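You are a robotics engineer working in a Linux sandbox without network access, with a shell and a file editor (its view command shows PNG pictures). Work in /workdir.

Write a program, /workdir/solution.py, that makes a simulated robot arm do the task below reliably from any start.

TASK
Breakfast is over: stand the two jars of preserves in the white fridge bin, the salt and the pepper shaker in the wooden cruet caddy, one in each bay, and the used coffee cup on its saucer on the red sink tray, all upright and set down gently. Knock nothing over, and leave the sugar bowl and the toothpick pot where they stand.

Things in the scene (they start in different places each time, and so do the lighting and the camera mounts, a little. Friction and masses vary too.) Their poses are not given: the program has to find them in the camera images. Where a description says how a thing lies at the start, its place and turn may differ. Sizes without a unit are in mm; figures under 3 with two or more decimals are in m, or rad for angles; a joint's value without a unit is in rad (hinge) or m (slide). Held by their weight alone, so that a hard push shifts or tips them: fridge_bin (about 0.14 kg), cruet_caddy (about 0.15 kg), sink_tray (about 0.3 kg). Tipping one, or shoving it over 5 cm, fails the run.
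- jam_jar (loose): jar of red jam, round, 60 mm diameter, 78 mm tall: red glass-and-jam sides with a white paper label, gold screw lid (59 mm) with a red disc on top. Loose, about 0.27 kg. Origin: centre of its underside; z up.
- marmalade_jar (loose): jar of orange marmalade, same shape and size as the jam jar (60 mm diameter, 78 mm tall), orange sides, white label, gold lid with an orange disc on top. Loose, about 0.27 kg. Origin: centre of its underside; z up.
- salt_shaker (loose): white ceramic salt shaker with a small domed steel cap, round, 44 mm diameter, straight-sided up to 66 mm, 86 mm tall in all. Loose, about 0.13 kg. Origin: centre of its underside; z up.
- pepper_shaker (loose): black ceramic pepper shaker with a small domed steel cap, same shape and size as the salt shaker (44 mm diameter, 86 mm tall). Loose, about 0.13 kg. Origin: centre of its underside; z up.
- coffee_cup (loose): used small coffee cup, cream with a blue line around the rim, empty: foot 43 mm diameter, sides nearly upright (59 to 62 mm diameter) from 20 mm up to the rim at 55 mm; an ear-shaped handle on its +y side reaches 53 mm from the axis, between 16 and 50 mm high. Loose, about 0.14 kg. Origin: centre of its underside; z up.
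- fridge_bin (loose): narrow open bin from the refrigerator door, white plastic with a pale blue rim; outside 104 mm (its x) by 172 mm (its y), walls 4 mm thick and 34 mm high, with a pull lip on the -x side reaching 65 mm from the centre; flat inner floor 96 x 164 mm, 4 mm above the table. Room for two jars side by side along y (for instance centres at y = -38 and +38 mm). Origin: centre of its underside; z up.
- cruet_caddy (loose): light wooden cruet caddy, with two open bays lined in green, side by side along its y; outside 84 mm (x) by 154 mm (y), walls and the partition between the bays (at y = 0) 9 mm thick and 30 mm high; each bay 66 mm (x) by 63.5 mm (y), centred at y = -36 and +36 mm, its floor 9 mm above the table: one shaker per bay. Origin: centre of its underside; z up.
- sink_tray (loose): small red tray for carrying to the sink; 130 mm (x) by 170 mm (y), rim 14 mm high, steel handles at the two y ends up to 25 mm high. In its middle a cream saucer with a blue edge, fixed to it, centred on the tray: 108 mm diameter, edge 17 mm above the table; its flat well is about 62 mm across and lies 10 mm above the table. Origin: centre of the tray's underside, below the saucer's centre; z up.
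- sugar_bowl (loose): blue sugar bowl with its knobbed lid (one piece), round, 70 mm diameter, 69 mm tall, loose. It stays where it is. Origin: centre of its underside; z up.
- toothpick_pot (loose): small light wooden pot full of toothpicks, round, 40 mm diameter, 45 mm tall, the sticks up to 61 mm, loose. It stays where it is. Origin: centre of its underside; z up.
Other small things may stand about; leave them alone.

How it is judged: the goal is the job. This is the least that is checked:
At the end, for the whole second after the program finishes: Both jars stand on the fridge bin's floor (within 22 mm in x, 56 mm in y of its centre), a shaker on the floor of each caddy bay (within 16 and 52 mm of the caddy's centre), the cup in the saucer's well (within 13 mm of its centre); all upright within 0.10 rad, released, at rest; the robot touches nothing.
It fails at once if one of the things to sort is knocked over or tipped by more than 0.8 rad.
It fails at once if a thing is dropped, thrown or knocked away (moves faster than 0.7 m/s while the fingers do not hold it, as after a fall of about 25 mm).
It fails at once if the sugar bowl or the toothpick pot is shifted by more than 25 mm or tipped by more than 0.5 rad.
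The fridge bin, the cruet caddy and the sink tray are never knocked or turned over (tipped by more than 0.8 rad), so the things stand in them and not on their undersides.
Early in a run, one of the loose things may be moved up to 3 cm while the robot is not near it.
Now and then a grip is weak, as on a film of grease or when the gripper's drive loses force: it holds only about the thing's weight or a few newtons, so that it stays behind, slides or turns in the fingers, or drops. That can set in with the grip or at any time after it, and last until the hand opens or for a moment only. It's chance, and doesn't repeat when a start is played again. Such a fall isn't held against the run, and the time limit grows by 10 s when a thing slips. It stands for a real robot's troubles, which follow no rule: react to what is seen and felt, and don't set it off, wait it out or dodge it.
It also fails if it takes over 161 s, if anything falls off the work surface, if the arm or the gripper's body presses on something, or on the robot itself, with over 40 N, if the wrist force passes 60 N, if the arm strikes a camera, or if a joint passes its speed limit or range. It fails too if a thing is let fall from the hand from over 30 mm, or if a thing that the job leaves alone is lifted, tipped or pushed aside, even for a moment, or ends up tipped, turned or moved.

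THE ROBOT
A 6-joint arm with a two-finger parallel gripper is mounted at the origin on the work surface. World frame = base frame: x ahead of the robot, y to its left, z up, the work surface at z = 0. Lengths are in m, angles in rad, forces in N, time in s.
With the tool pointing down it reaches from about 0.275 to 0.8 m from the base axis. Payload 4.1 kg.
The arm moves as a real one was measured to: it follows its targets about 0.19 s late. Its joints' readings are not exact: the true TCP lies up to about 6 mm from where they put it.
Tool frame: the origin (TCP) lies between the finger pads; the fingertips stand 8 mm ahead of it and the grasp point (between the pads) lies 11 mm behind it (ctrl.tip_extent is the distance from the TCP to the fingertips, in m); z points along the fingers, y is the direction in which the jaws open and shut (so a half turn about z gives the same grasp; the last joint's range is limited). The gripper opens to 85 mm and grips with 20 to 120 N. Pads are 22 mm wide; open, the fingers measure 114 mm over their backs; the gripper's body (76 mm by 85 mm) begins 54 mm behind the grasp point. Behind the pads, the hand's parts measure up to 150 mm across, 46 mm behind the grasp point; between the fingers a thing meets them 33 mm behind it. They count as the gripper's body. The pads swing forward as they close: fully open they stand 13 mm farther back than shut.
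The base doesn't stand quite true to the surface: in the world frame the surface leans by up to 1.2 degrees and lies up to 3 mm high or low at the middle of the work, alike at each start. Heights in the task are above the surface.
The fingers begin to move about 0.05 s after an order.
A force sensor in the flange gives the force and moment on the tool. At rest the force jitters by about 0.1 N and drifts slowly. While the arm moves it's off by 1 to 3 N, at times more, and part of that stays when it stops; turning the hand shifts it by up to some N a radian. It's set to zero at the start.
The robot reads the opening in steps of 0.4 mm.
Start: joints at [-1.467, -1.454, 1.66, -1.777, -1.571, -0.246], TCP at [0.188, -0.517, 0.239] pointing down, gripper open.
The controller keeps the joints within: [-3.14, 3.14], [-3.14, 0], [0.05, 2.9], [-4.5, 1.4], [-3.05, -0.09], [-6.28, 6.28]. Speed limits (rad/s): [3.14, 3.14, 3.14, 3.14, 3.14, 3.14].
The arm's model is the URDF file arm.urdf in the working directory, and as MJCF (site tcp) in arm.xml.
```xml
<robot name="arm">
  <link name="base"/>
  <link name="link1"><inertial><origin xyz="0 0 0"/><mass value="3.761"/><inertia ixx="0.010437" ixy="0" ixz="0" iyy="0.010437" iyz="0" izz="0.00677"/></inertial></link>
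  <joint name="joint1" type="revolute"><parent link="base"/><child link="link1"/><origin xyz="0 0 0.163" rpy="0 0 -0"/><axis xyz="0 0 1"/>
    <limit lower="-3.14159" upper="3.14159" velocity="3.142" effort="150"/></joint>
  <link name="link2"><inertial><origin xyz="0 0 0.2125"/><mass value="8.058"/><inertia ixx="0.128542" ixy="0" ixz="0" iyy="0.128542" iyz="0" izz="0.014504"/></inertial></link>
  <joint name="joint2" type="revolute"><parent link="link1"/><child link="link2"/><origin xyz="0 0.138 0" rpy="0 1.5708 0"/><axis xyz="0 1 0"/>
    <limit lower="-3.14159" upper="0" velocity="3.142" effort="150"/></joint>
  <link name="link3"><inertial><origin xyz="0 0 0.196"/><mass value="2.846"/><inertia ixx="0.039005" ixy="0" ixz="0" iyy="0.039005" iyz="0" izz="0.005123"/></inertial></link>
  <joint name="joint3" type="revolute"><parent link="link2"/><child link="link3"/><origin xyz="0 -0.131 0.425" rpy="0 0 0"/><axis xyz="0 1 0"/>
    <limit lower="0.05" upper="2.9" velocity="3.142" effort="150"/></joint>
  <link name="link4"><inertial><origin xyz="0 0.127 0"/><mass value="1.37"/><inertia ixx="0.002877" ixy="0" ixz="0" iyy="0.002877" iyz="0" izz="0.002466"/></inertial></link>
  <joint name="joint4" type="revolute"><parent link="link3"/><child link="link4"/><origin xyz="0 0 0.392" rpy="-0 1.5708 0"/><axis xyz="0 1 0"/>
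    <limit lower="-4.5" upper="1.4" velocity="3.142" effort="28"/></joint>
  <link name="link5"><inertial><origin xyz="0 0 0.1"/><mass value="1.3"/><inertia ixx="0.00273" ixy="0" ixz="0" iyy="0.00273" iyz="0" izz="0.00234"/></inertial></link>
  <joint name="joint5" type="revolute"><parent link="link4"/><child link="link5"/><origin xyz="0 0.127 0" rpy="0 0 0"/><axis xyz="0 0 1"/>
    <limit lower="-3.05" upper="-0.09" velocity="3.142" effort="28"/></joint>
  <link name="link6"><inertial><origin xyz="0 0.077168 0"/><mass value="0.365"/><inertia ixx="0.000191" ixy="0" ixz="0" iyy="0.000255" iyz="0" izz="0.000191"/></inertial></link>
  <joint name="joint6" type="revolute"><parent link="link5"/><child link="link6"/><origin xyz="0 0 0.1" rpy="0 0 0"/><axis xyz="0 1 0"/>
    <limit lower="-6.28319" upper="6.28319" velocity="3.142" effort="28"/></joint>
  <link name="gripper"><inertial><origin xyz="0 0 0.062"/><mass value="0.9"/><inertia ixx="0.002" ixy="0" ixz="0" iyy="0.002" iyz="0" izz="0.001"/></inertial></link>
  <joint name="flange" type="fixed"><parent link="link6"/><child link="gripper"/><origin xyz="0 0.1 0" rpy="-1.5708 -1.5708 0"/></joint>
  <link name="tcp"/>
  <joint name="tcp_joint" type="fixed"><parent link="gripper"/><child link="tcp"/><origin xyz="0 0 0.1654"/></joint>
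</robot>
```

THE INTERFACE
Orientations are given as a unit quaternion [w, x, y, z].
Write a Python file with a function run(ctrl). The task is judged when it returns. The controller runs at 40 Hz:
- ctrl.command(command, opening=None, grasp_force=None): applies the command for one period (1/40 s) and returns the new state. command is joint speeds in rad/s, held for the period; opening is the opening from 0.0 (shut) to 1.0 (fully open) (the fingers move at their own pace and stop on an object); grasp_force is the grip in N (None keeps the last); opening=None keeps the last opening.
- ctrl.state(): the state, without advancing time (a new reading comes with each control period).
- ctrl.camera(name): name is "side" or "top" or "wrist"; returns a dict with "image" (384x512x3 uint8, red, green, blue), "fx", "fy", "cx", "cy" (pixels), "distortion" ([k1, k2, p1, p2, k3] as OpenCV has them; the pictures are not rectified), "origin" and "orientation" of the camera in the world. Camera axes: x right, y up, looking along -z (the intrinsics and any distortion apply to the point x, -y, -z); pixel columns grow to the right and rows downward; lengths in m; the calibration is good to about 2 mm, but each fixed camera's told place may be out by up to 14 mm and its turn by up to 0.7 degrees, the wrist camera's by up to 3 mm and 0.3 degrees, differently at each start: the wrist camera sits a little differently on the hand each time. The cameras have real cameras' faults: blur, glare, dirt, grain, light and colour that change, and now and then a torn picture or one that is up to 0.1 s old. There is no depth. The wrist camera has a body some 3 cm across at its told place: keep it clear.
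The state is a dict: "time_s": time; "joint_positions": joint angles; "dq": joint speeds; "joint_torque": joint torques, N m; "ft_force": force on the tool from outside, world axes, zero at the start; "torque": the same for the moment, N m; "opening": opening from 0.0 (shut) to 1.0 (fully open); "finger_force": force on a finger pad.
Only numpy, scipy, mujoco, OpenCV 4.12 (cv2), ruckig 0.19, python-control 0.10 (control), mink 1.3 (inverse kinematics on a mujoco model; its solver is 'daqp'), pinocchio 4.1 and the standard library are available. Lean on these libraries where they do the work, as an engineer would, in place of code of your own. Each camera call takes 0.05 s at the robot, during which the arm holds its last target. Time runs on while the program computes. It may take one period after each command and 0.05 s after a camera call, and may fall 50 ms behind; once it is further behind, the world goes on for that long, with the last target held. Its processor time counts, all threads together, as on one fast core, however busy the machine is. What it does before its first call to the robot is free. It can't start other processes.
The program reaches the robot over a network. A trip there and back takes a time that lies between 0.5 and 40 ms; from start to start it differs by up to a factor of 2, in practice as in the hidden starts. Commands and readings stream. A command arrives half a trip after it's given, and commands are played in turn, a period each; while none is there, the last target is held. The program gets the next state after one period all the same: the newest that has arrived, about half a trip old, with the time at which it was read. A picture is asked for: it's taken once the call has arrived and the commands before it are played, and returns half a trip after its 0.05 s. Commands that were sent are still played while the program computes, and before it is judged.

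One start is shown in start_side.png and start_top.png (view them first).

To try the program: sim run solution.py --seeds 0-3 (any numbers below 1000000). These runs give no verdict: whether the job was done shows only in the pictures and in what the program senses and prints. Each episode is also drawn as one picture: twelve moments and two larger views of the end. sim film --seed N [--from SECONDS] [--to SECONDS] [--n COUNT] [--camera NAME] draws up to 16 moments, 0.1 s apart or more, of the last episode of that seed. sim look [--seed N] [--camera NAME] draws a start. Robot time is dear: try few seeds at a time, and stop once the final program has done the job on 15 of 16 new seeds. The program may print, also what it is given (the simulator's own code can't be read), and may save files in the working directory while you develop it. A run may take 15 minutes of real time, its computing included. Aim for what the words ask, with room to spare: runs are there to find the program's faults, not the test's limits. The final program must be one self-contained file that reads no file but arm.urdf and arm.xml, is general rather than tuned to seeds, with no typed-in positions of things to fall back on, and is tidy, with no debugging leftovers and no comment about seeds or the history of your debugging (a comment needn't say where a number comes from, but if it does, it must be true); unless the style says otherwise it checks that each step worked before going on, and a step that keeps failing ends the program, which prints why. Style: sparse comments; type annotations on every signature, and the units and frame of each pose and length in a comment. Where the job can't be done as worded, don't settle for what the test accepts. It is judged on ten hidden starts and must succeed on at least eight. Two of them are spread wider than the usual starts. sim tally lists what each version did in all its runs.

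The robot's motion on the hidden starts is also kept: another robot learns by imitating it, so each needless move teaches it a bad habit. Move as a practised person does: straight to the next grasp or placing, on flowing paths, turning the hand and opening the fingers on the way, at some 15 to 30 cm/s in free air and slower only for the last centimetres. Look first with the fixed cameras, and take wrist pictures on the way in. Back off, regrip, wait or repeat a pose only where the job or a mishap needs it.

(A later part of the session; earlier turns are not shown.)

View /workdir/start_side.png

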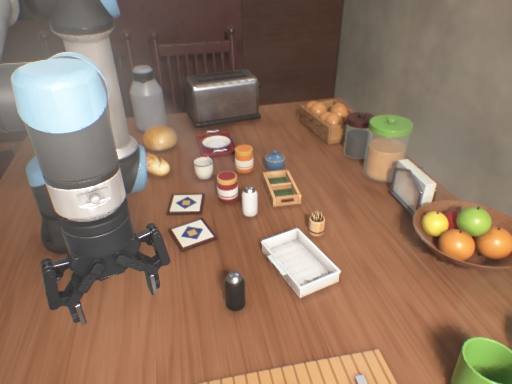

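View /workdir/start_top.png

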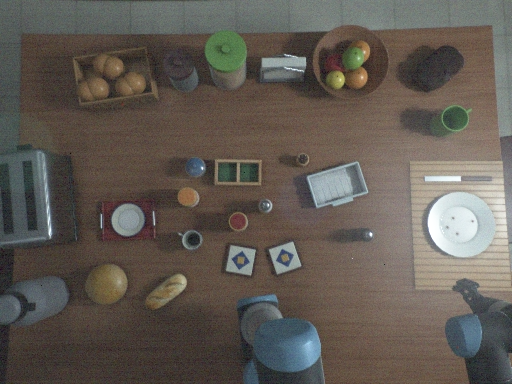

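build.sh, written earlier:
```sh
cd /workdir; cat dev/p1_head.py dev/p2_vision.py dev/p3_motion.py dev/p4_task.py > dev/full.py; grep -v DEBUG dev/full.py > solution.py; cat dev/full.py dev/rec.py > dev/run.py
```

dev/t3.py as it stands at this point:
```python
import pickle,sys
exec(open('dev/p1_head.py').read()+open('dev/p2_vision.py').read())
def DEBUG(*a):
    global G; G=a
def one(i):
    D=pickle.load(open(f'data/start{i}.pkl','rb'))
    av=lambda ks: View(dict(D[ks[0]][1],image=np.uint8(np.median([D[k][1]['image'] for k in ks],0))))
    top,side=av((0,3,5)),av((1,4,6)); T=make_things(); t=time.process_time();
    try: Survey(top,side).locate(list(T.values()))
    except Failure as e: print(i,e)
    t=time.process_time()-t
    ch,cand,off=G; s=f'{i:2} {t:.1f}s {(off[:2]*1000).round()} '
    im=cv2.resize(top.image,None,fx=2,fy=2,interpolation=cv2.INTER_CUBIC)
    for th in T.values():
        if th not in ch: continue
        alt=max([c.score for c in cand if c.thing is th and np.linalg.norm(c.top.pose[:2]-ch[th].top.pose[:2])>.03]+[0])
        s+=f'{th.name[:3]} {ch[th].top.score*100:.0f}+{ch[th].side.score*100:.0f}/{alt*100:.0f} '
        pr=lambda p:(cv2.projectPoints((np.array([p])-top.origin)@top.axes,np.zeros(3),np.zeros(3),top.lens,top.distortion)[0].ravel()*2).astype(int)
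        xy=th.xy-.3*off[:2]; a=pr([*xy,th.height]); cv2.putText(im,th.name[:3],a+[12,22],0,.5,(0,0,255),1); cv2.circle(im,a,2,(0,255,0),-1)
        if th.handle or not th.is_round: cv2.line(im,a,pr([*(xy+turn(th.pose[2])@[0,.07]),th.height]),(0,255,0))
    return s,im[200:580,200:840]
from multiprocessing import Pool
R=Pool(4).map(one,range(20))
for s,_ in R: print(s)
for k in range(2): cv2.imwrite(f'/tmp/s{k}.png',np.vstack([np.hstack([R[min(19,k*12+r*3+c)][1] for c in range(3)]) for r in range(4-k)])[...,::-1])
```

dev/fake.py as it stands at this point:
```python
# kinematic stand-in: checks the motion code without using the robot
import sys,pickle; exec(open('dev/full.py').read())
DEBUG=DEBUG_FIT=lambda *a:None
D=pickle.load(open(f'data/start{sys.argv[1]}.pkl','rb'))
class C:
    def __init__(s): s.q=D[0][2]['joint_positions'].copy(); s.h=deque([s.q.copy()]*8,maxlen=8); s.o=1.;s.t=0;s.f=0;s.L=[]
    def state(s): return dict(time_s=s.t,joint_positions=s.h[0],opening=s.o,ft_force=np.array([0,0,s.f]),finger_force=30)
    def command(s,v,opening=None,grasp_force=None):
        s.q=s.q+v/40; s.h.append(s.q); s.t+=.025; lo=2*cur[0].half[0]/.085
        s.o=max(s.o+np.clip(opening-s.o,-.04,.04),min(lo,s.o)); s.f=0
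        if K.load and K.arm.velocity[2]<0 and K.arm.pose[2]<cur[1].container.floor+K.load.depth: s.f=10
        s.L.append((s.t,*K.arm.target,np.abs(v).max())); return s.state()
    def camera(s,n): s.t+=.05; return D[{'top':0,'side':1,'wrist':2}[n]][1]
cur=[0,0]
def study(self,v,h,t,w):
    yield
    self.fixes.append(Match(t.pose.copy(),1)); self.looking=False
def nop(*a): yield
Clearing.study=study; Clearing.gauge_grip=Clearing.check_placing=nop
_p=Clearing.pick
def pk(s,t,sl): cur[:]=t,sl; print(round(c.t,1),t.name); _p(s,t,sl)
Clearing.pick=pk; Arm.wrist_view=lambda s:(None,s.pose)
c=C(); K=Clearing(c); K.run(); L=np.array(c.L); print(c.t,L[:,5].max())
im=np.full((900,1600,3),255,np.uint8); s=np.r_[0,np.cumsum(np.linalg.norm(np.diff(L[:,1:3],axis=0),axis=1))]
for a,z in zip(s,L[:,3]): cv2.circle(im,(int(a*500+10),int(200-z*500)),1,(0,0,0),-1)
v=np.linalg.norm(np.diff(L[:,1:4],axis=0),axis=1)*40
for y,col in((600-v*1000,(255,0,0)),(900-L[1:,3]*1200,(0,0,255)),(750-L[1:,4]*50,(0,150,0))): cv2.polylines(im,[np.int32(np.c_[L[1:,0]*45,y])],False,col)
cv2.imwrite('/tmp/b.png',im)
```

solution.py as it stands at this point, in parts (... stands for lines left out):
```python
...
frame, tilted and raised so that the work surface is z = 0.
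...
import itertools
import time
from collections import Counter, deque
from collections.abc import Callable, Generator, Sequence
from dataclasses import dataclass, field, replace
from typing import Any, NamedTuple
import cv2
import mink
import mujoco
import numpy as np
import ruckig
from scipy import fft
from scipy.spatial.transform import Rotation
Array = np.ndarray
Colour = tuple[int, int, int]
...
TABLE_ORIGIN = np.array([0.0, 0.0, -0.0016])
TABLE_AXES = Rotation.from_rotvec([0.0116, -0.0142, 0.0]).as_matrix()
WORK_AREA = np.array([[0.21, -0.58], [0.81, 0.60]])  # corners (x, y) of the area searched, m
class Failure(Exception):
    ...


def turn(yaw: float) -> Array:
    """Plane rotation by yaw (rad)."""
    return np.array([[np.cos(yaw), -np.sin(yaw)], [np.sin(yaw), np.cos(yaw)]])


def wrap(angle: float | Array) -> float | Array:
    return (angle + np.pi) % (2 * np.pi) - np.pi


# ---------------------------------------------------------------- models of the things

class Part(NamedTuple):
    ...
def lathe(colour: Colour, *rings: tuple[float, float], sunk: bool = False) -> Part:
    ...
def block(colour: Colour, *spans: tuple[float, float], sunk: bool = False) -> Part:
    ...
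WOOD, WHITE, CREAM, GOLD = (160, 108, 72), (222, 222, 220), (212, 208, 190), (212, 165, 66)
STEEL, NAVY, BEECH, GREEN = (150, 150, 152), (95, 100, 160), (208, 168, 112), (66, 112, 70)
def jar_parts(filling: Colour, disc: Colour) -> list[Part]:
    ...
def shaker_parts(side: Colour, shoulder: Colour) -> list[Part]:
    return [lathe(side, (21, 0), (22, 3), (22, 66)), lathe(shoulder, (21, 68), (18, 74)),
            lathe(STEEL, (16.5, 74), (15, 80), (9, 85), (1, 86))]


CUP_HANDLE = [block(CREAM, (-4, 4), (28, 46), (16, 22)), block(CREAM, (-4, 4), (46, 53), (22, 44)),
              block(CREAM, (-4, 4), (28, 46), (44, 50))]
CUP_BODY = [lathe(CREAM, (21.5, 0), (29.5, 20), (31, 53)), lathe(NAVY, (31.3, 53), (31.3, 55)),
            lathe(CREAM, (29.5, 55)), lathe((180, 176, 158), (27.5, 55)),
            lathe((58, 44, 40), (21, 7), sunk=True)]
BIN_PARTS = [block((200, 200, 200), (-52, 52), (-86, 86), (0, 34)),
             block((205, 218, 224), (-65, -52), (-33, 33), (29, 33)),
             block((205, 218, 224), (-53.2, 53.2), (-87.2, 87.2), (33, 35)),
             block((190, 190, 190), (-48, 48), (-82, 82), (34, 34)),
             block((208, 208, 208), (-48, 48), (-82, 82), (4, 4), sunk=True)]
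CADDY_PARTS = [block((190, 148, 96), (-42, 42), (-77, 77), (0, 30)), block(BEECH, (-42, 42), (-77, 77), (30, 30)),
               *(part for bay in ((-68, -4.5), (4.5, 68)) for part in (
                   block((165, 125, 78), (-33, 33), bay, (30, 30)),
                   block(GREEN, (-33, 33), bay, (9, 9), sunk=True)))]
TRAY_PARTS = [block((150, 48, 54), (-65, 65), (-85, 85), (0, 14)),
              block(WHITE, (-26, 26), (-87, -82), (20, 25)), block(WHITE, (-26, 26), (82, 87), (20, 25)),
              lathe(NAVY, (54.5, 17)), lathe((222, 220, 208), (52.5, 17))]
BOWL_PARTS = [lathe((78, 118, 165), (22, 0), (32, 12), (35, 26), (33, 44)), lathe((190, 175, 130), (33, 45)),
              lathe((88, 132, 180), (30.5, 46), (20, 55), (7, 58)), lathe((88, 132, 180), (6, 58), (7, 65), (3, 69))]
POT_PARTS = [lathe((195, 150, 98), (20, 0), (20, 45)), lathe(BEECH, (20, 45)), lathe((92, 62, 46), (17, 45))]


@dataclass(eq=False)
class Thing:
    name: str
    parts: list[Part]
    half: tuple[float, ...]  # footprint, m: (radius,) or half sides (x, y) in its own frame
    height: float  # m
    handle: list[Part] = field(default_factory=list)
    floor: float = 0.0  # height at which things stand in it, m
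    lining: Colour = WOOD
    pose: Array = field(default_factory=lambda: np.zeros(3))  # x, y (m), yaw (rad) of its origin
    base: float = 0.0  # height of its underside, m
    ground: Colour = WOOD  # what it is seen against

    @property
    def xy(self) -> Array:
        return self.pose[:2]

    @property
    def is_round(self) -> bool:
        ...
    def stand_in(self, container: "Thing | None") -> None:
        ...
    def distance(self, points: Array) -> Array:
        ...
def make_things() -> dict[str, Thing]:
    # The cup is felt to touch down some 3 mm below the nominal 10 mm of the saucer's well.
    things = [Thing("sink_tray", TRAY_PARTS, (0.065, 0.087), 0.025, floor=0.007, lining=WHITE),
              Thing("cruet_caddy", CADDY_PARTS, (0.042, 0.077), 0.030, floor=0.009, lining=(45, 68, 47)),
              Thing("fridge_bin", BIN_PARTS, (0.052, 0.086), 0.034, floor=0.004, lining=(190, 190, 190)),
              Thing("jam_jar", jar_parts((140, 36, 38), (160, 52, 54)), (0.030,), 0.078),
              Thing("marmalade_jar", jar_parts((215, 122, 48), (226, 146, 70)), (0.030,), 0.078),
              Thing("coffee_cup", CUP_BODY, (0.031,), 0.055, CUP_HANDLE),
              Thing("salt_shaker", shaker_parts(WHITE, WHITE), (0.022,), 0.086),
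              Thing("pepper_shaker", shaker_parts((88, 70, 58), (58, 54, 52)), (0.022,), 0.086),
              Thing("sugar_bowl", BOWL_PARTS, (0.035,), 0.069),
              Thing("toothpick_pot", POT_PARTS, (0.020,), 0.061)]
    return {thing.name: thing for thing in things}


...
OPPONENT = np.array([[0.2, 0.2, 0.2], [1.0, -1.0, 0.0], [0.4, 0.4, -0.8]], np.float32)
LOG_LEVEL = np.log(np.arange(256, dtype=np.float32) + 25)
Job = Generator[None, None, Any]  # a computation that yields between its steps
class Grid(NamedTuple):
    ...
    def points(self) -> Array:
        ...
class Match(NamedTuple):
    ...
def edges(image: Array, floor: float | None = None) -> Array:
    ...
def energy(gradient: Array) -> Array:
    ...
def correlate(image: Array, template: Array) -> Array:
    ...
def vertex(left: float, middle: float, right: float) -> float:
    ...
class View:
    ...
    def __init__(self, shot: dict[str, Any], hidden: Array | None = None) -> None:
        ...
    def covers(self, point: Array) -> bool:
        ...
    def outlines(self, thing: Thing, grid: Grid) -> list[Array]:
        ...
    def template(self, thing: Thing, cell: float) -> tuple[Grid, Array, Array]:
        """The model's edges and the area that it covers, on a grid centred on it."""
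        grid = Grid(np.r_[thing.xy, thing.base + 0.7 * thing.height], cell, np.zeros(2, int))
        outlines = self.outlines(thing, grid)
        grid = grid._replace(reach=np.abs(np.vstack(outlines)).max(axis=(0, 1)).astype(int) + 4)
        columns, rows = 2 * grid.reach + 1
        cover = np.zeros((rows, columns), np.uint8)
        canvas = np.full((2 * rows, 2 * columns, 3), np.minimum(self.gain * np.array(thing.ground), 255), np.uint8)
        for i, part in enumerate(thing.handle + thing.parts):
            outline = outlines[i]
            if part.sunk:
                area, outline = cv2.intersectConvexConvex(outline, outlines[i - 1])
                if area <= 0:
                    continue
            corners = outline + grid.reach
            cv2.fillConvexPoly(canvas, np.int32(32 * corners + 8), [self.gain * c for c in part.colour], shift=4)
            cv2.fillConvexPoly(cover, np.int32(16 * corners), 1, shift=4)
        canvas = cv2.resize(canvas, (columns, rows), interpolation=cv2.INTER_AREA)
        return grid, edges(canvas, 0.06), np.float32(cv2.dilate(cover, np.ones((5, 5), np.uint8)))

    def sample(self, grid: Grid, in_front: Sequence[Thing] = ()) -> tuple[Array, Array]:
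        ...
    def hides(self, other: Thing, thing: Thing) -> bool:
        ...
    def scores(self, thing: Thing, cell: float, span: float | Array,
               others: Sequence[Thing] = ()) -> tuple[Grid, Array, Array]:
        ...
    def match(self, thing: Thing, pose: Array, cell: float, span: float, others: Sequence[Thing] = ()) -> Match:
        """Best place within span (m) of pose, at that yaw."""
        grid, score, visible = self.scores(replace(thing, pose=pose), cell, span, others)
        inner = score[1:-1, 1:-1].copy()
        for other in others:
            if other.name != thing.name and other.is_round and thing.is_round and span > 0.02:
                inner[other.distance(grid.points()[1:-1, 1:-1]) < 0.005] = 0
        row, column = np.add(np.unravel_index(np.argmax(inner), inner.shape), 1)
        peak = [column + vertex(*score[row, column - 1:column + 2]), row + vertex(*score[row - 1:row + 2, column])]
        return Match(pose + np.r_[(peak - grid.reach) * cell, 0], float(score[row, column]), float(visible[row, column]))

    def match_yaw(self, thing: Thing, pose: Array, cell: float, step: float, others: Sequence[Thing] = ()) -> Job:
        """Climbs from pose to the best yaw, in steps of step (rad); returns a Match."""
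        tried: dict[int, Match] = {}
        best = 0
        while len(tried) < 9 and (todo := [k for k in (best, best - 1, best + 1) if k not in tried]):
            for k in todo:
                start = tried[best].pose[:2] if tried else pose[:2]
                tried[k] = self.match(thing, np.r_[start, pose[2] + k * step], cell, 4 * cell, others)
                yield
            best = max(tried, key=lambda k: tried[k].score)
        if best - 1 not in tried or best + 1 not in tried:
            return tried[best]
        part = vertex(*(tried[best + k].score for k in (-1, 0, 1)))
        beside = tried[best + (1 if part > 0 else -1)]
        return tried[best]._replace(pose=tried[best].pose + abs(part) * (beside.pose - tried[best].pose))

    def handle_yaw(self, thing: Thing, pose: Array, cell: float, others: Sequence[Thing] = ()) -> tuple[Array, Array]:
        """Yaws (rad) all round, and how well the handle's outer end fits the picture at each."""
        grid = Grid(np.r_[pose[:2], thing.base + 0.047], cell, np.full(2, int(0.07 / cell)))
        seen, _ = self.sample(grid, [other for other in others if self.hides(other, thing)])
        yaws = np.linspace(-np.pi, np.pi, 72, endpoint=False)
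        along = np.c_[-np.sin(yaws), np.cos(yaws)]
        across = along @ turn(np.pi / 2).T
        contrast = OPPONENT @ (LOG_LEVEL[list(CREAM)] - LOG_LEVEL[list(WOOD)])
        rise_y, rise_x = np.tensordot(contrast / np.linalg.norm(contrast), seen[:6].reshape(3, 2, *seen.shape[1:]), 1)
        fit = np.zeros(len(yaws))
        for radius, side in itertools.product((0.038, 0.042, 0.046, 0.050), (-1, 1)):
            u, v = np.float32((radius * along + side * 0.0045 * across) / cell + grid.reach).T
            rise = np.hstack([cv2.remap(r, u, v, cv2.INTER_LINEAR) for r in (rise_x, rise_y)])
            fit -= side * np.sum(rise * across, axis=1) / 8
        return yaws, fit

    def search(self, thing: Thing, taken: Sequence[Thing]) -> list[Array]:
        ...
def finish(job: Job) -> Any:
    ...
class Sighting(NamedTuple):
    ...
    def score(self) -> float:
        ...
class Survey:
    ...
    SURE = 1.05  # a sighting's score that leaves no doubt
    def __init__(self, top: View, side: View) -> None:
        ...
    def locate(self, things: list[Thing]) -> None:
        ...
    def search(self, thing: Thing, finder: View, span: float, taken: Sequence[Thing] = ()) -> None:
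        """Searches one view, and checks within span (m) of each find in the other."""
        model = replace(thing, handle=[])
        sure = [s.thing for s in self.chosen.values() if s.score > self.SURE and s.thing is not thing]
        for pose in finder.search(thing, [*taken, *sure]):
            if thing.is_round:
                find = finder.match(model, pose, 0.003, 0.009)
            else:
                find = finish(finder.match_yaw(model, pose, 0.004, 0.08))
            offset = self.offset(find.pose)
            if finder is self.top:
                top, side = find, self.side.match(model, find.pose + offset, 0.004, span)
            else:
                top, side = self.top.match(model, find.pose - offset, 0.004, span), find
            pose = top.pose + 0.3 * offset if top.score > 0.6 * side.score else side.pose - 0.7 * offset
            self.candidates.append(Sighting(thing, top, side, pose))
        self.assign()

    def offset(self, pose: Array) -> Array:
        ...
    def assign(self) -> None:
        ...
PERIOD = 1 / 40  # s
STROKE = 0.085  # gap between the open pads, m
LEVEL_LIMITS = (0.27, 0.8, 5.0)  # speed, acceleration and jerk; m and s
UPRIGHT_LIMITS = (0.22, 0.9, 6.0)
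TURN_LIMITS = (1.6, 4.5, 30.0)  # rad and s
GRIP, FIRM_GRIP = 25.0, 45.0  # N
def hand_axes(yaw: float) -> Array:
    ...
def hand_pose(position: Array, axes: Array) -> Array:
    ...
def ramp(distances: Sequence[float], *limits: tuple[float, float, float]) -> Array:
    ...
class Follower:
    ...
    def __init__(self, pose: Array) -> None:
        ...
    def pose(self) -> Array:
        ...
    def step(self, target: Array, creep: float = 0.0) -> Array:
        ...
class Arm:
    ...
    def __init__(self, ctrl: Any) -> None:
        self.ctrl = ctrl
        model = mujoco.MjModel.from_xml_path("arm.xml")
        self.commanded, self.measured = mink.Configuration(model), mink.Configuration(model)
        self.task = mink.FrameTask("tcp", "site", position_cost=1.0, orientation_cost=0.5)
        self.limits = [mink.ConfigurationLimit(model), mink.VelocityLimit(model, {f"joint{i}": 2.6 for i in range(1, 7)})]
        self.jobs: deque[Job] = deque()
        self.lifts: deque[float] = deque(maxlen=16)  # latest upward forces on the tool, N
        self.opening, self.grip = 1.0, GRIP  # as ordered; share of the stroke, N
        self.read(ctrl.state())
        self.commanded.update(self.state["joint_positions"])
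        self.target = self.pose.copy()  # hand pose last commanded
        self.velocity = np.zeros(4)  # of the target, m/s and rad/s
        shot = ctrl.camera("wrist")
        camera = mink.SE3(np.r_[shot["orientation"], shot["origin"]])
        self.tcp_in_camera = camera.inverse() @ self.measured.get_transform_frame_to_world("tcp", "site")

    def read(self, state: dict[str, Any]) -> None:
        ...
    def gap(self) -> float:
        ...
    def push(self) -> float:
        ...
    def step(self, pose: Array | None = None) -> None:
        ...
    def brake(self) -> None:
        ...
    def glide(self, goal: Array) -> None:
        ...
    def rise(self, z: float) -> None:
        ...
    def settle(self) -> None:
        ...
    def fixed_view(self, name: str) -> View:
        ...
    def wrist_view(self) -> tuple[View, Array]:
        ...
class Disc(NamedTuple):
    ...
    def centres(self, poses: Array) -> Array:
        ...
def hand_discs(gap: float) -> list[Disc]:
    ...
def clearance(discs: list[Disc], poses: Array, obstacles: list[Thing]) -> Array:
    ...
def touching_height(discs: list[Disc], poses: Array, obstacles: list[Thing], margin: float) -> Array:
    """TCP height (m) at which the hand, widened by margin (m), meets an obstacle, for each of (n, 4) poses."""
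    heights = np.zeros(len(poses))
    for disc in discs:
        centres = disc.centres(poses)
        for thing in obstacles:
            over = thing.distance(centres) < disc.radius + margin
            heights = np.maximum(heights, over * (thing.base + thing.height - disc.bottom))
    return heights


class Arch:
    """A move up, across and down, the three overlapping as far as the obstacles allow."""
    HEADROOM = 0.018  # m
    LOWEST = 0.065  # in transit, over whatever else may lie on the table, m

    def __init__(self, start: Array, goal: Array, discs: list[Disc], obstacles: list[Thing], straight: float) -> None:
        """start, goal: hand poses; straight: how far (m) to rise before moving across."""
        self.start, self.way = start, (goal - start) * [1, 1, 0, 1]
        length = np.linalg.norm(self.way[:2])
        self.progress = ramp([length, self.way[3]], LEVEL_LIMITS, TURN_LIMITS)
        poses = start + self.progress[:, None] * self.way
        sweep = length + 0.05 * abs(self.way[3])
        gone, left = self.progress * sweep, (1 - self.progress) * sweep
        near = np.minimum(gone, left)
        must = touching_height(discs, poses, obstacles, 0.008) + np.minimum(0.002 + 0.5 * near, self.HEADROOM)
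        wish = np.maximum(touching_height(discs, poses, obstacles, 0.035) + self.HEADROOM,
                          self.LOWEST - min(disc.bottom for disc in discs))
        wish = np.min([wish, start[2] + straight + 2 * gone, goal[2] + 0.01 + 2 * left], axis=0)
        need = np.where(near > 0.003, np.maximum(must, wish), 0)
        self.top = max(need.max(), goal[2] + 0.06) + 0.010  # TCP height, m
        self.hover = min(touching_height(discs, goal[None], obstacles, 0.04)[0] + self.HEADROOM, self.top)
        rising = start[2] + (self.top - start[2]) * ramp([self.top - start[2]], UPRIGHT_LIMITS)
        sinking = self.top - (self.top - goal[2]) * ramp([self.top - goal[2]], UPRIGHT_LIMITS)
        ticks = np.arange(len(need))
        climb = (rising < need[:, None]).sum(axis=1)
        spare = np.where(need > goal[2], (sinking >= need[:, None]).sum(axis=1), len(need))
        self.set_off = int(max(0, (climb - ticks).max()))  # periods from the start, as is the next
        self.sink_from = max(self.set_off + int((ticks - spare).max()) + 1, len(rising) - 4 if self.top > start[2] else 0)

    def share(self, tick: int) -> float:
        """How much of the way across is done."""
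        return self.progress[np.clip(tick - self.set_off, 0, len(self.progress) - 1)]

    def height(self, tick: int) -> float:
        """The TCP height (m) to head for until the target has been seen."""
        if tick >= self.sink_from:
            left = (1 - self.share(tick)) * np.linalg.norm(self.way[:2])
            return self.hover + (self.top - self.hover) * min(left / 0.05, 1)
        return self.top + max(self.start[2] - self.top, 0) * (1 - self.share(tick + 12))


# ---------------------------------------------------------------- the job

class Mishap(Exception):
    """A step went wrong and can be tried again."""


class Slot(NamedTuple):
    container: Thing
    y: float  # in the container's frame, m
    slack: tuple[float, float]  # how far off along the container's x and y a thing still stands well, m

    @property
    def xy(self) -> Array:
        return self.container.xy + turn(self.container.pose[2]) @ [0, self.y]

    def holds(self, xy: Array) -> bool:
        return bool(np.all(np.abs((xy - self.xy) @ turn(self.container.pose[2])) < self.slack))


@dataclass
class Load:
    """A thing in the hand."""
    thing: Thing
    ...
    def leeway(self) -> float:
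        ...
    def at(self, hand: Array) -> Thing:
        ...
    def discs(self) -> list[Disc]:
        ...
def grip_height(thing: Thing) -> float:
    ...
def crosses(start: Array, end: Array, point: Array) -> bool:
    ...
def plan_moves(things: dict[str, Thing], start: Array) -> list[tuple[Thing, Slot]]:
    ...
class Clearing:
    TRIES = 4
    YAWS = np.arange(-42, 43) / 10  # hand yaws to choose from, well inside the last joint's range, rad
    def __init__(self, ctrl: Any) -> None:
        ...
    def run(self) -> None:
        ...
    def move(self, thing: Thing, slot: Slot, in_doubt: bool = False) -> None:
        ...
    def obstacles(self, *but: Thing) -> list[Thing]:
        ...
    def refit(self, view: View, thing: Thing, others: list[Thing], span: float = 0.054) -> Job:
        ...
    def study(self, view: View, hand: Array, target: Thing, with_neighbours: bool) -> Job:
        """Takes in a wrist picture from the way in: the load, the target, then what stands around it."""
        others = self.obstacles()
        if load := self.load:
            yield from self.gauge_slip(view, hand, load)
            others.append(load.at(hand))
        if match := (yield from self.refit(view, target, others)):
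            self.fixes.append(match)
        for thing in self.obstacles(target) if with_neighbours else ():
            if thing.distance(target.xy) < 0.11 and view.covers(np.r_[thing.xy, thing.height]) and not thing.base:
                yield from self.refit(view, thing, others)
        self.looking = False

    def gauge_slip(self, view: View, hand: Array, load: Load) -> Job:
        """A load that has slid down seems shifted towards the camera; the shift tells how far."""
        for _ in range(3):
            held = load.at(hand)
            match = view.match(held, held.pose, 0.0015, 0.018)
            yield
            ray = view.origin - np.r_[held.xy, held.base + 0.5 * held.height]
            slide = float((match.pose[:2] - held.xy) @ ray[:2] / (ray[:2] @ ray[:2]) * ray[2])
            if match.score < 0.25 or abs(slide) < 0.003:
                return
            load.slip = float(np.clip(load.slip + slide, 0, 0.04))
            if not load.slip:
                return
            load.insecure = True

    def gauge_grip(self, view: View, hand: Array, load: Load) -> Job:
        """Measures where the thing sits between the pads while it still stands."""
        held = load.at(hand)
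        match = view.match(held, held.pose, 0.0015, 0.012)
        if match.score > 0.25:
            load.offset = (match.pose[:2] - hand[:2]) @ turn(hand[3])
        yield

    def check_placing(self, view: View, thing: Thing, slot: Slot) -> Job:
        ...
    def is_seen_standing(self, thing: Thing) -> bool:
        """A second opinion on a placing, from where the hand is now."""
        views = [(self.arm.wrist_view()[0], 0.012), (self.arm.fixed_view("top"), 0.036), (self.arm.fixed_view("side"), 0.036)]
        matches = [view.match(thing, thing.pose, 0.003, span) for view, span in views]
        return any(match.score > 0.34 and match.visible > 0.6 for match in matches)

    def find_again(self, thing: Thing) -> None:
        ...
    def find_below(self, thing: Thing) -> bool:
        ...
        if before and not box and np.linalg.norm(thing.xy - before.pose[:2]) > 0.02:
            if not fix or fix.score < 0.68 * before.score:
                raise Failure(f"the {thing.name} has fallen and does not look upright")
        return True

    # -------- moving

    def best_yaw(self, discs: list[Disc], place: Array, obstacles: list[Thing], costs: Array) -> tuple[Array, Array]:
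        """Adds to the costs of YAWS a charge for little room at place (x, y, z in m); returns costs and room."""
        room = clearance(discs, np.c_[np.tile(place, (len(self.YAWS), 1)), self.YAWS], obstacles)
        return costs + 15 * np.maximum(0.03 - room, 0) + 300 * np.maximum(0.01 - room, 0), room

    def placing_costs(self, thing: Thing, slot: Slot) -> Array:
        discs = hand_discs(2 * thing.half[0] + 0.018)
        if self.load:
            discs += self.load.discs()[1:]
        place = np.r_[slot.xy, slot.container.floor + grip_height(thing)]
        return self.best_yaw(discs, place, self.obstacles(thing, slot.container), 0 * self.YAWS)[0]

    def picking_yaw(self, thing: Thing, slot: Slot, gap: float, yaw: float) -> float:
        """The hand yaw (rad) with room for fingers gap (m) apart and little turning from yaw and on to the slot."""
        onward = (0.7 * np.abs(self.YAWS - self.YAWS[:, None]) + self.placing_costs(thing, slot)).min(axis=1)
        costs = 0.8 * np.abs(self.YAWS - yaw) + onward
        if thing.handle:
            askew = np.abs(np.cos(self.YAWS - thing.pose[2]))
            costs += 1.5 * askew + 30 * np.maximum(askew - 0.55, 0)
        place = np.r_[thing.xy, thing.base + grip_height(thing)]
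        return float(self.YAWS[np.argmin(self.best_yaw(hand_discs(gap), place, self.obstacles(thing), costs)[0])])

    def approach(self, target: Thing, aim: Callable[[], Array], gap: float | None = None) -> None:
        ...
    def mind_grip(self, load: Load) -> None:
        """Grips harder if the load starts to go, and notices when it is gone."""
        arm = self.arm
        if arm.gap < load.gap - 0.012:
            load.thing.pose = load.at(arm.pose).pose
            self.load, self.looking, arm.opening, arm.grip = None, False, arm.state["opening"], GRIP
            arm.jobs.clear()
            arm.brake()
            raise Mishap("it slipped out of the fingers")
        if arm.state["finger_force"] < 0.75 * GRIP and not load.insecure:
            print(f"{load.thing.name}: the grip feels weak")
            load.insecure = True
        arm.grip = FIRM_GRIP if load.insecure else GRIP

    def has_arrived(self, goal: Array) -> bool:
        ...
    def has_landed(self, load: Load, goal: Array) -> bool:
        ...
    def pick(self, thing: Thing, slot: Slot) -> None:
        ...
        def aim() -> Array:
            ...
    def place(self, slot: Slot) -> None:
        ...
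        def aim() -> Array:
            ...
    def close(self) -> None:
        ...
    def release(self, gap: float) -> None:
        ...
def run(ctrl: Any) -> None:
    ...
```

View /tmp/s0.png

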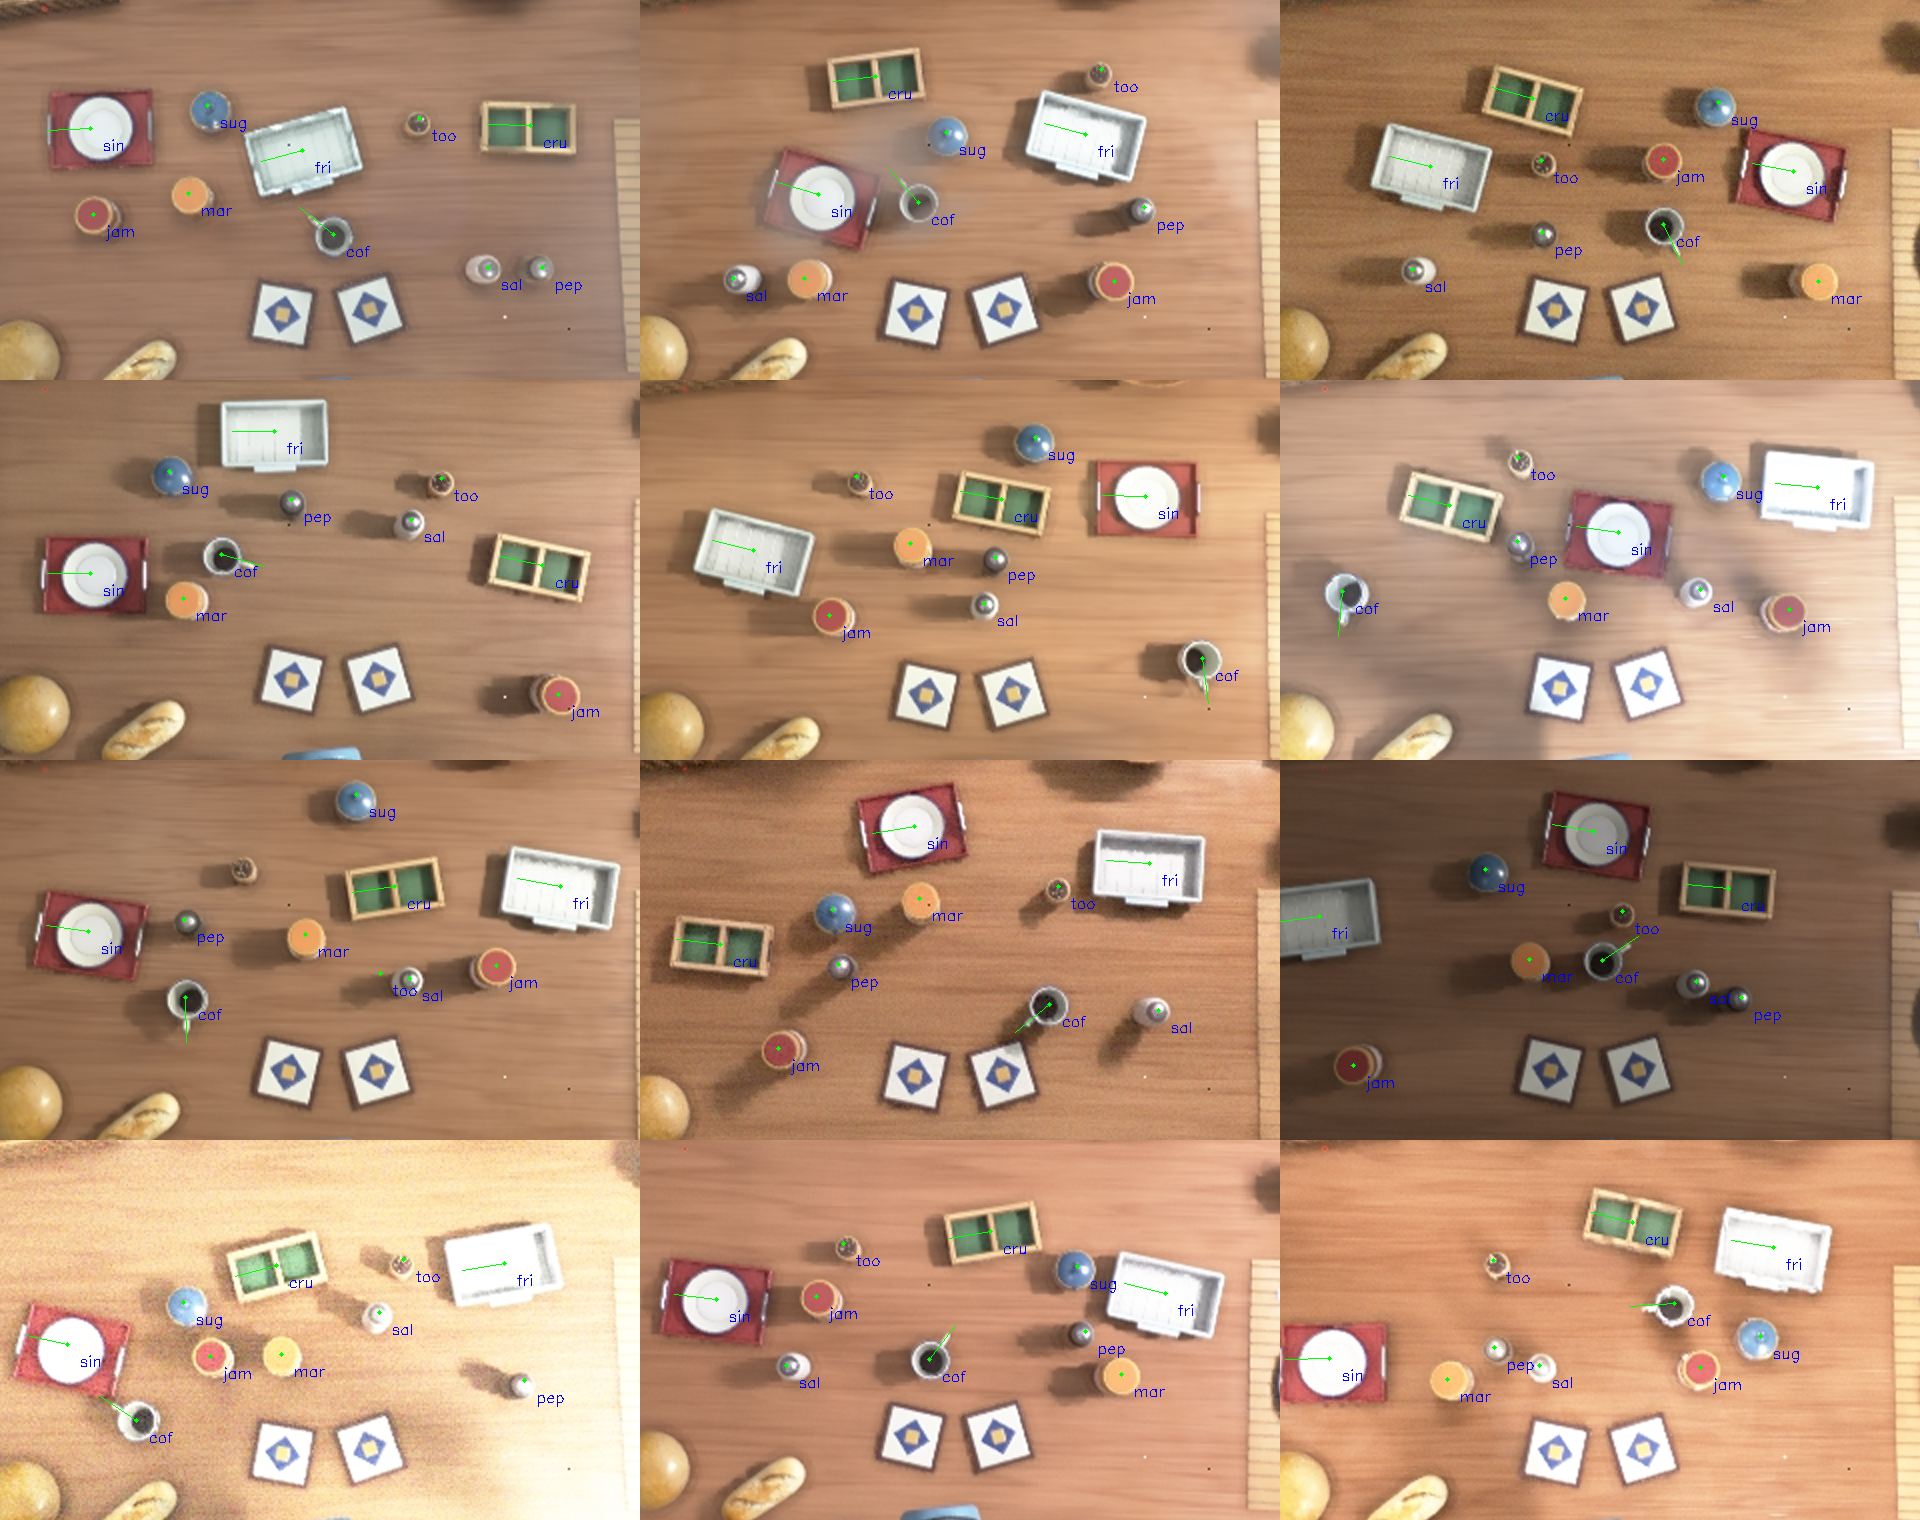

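```bash
cd /workdir; python - <<'E'
exec(open('dev/ed.py').read())
f='dev/p2_vision.py'
sub(f,'''        sure = [s.thing for s in self.chosen.values() if s.score > self.SURE and s.thing is not thing]
        for pose in finder.search(thing, [*taken, *sure]):
''','''        sure = [s for s in self.chosen.values() if s.score > self.SURE and s.thing is not thing]
        in_side = [replace(s.thing, pose=s.side.pose) for s in sure]
        for pose in finder.search(thing, [*taken, *(s.thing for s in sure)]):
''',"find = finder.match(model, pose, 0.003, 0.009)","find = finder.match(model, pose, 0.003, 0.009, in_side if finder is self.side else ())",
"self.side.match(model, find.pose + offset, 0.004, span)","self.side.match(model, find.pose + offset, 0.004, span, in_side)",
"        return Match(pose + np.r_[(peak - grid.reach) * cell, 0], float(score[row, column]), float(visible[row, column]))",
"        shift = np.r_[(peak - grid.reach) * cell, 0]\n        return Match(pose + shift, float(score[row, column]), float(visible[row, column]))",
'"""Best place within span (m) of pose, at that yaw."""','"""Best place within span (m) of pose (x, y in m, yaw in rad), on cells of size cell (m)."""',
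'''"""The model's edges and the area that it covers, on a grid centred on it."""''','''"""The model's edges and the area that it covers, on cells of size cell (m) centred on it."""''',
'"""Climbs from pose to the best yaw, in steps of step (rad); returns a Match."""','"""Like match, but also climbs to the best yaw in steps of step (rad)."""',
'''"""Yaws (rad) all round, and how well the handle's outer end fits the picture at each."""''','''"""Yaws (rad) all round, and how well the handle fits the picture at each; pose and cell as in match."""''')
sub('dev/p1_head.py',"some 3 mm below the nominal","3 to 5 mm below the nominal","def wrap(angle: float | Array) -> float | Array:\n",'def wrap(angle: float) -> float:\n    """Into [-pi, pi), rad."""\n',
"    lining: Colour = WOOD\n","    lining: Colour = WOOD  # of that floor\n",
'''        return self.pose[:2]
''','''        """Of its origin, m."""
        return self.pose[:2]
''')
f='dev/p3_motion.py'
sub(f,'''        self.limits = [mink.ConfigurationLimit(model), mink.VelocityLimit(model, {f"joint{i}": 2.6 for i in range(1, 7)})]
''','''        top_speeds = {f"joint{i}": 2.6 for i in range(1, 7)}  # rad/s
        self.limits = [mink.ConfigurationLimit(model), mink.VelocityLimit(model, top_speeds)]
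''',"        self.sink_from = max(self.set_off + int((ticks - spare).max()) + 1, len(rising) - 4 if self.top > start[2] else 0)\n",
"        risen = len(rising) - 4 if self.top > start[2] else 0\n        self.sink_from = max(self.set_off + int((ticks - spare).max()) + 1, risen)  # periods from the start\n",
"# periods from the start, as is the next","# periods from the start",
"        must = touching_height","        # TCP heights along the way (m): must clears the obstacles as seen, wish also if one was moved since.\n        must = touching_height",
"obstacles, 0.04)[0] + self.HEADROOM, self.top)","obstacles, 0.04)[0] + self.HEADROOM, self.top)  # m",
"        self.tcp_in_camera = ","        # The TCP's pose in the wrist camera's frame, m.\n        self.tcp_in_camera = ")
f='dev/p4_task.py'
between(f,"    def best_yaw(","    def picking_yaw",'''    def crowding(self, discs: list[Disc], place: Array, obstacles: list[Thing]) -> Array:
        """A cost for each of YAWS, in rad of turning, for lack of room with the TCP at place (x, y, z in m)."""
        room = clearance(discs, np.c_[np.tile(place, (len(self.YAWS), 1)), self.YAWS], obstacles)
        return 15 * np.maximum(0.03 - room, 0) + 300 * np.maximum(0.01 - room, 0)

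    def placing_costs(self, thing: Thing, slot: Slot) -> Array:
        discs = hand_discs(2 * thing.half[0] + 0.018)
        if self.load:
            discs += self.load.discs()[1:]
        place = np.r_[slot.xy, slot.container.floor + grip_height(thing)]
        return self.crowding(discs, place, self.obstacles(thing, slot.container))

''')
sub(f,"self.best_yaw(hand_discs(gap), place, self.obstacles(thing), costs)[0]","costs + self.crowding(hand_discs(gap), place, self.obstacles(thing))",
'''        views = [(self.arm.wrist_view()[0], 0.012), (self.arm.fixed_view("top"), 0.036), (self.arm.fixed_view("side"), 0.036)]
''','''        views = [(self.arm.wrist_view()[0], 0.012), *((self.arm.fixed_view(name), 0.036) for name in ("top", "side"))]
''','''        if arm.state["finger_force"] < 0.75 * GRIP and not load.insecure:''','''        if not load.insecure and (arm.state["finger_force"] < 0.75 * GRIP or arm.gap < load.gap - 0.003):''',
'''    @property
    def xy(self) -> Array:
        return self.container''','''    @property
    def xy(self) -> Array:
        """Of its centre, m."""
        return self.container''','''    def holds(self, xy: Array) -> bool:
''','''    def holds(self, xy: Array) -> bool:
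        """Whether a thing at xy (m) stands in it."""
''','"""Takes in a wrist picture from the way in: the load, the target, then what stands around it."""','"""Takes in a picture from the hand pose hand: the load, the target, then what stands around it."""',
'"""A load that has slid down seems shifted towards the camera; the shift tells how far."""','"""From the hand pose hand, a load that has slid down seems shifted towards the camera."""',
'"""Measures where the thing sits between the pads while it still stands."""','"""Measures, from the hand pose hand, where the thing sits between the pads while it still stands."""')
s=open('dev/fake.py').read().replace("c=C(); K=","""_a=Clearing.approach
def ap(s,t,aim,gap=None):
    _a(s,t,aim,gap); th=cur[0]
    RM.append(round(1000*clearance(hand_discs(gap or 2*th.half[0]+.018),s.arm.target[None],s.obstacles(th,*([] if gap else [t])))[0]))
RM=[]; Clearing.approach=ap
c=C(); K=""").replace("print(c.t,L[:,5].max())","print(round(c.t,1),L[:,5].max().round(2),'turn',np.abs(np.diff(L[:,4])).sum().round(1),RM)")
open('dev/fake.py','w').write(s)
E
sh dev/build.sh; awk 'length>120' solution.py; OMP_NUM_THREADS=1 python dev/t3.py | awk '{print $1,$2,$(NF-7),$(NF-6),$(NF-5),$(NF-4),$(NF-1),$NF, $(NF-15),$(NF-14),$(NF-13),$(NF-12)}'; seq 0 19 | OMP_NUM_THREADS=1 xargs -P4 -I{} sh -c 'echo {} $(python dev/fake.py {} | tail -1)'
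```

```text
0 1.3s sal 71+65/92 pep 58+55/79 too 47+25/51 fri 72+54/46 jam 58+52/80
1 1.1s sal 70+69/97 pep 62+69/86 too 44+43/66 fri 65+73/59 jam 59+66/94
2 1.0s sal 68+77/98 pep 63+66/81 too 47+48/62 fri 70+75/61 jam 54+67/80
3 1.1s sal 56+70/99 pep 59+62/74 too 37+41/60 fri 69+61/100 jam 58+68/91
4 1.2s sal 66+71/97 pep 60+60/80 too 50+32/66 fri 70+72/60 jam 61+67/82
5 1.0s sal 70+75/102 pep 53+56/75 too 55+44/67 fri 66+82/61 jam 63+71/89
6 1.2s sal 64+77/99 pep 60+54/72 too 34+42/61 fri 64+74/61 jam 62+67/78
7 1.2s sal 61+64/93 pep 63+56/79 too 39+38/46 fri 63+63/47 jam 61+68/75
8 1.0s sal 65+62/94 pep 59+60/75 too 57+51/54 fri 71+66/59 jam 69+69/86
9 1.2s sal 69+75/98 pep 42+73/72 too 32+41/56 fri 69+75/63 jam 56+48/33
10 1.2s sal 74+71/93 pep 52+72/78 too 52+52/63 fri 69+69/80 jam 58+62/37
11 1.4s sal 76+67/104 pep 67+64/87 too 49+40/49 fri 81+69/51 jam 55+68/69
12 1.3s sal 66+72/100 pep 63+67/74 too 42+47/60 fri 69+73/63 jam 64+71/94
13 1.3s sal 37+77/99 pep 47+67/71 too 27+49/67 fri 77+65/58 jam 51+66/50
14 1.1s sal 58+67/100 pep 61+58/71 too 57+39/65 fri 71+61/64 jam 67+64/93
15 1.2s sal 68+66/94 pep 56+47/68 too 39+37/44 fri 71+74/65 jam 63+55/75
16 1.1s sal 75+72/103 pep 62+65/74 too 47+51/62 fri 77+74/61 jam 53+66/79
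17 1.1s sal 64+68/101 pep 66+51/83 too 47+45/67 fri 67+65/49 jam 58+69/74
18 1.1s sal 66+75/98 pep 54+70/78 too 35+33/61 fri 70+80/60 jam 60+70/89
19 1.2s sal 74+64/101 pep 66+65/70 too 35+44/57 fri 79+67/73 jam 51+69/89
1 27.5 1.19 turn 1.4 [51, 27, 24, 50, 50, 33, 18, 54, 61, 27]
2 27.7 0.81 turn 1.5 [183, 90, 86, 59, 14, 30, 44, 29, 69, 101]
0 26.9 1.42 turn 1.5 [36, 177, 180, 25, 50, 64, 52, 67, 74, 26]
3 27.2 0.83 turn 0.1 [264, 39, 24, 101, 87, 33, 32, 191, 36, 24]
5 27.3 1.26 turn 2.7 [78, 56, 107, 24, 30, 24, 114, 72, 58, 28]
7 30.0 0.87 turn 0.9 [95, 41, 41, 148, 164, 143, 12, 11, 86, 28]
6 27.4 0.87 turn 2.5 [52, 282, 81, 29, 200, 88, 40, 72, 70, 14]
4 24.0 1.16 turn 2.2 [185, 97, 32, 52, 73, 14, 45, 152, 60, 29]
8 25.7 0.85 turn 0.5 [20, 115, 79, 28, 29, 57, 53, 148, 145, 29]
10 28.2 0.96 turn 1.7 [26, 131, 19, 64, 18, 41, 137, 75, 84, 14]
9 28.5 1.25 turn 1.4 [46, 68, 53, 121, 117, 37, 54, 113, 31, 26]
11 29.8 0.83 turn 0.3 [19, 52, 37, 22, 10, 142, 127, 50, 47, 32]
15 26.7 1.22 turn 2.4 [139, 35, 30, 127, 69, 58, 59, 27, 64, 25]
12 25.3 1.17 turn 1.7 [162, 47, 54, 30, 22, 80, 38, 113, 164, 11]
13 22.7 1.4 turn 1.9 [88, 68, 67, 19, 30, 59, 59, 66, 98, 28]
14 26.9 1.39 turn 2.1 [212, 170, 10, 29, 47, 198, 77, 75, 100, 29]
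17 29.5 1.38 turn 1.6 [87, 107, 38, 52, 99, 153, 114, 13, 109, 28]
19 31.5 0.97 turn 2.7 [21, 52, 33, 144, 25, 103, 142, 12, 163, 30]
18 26.8 0.92 turn 0.9 [64, 177, 33, 29, 75, 118, 68, 108, 66, 30]
16 26.5 0.8 turn 0.6 [156, 145, 63, 50, 31, 36, 124, 27, 21, 193]
```

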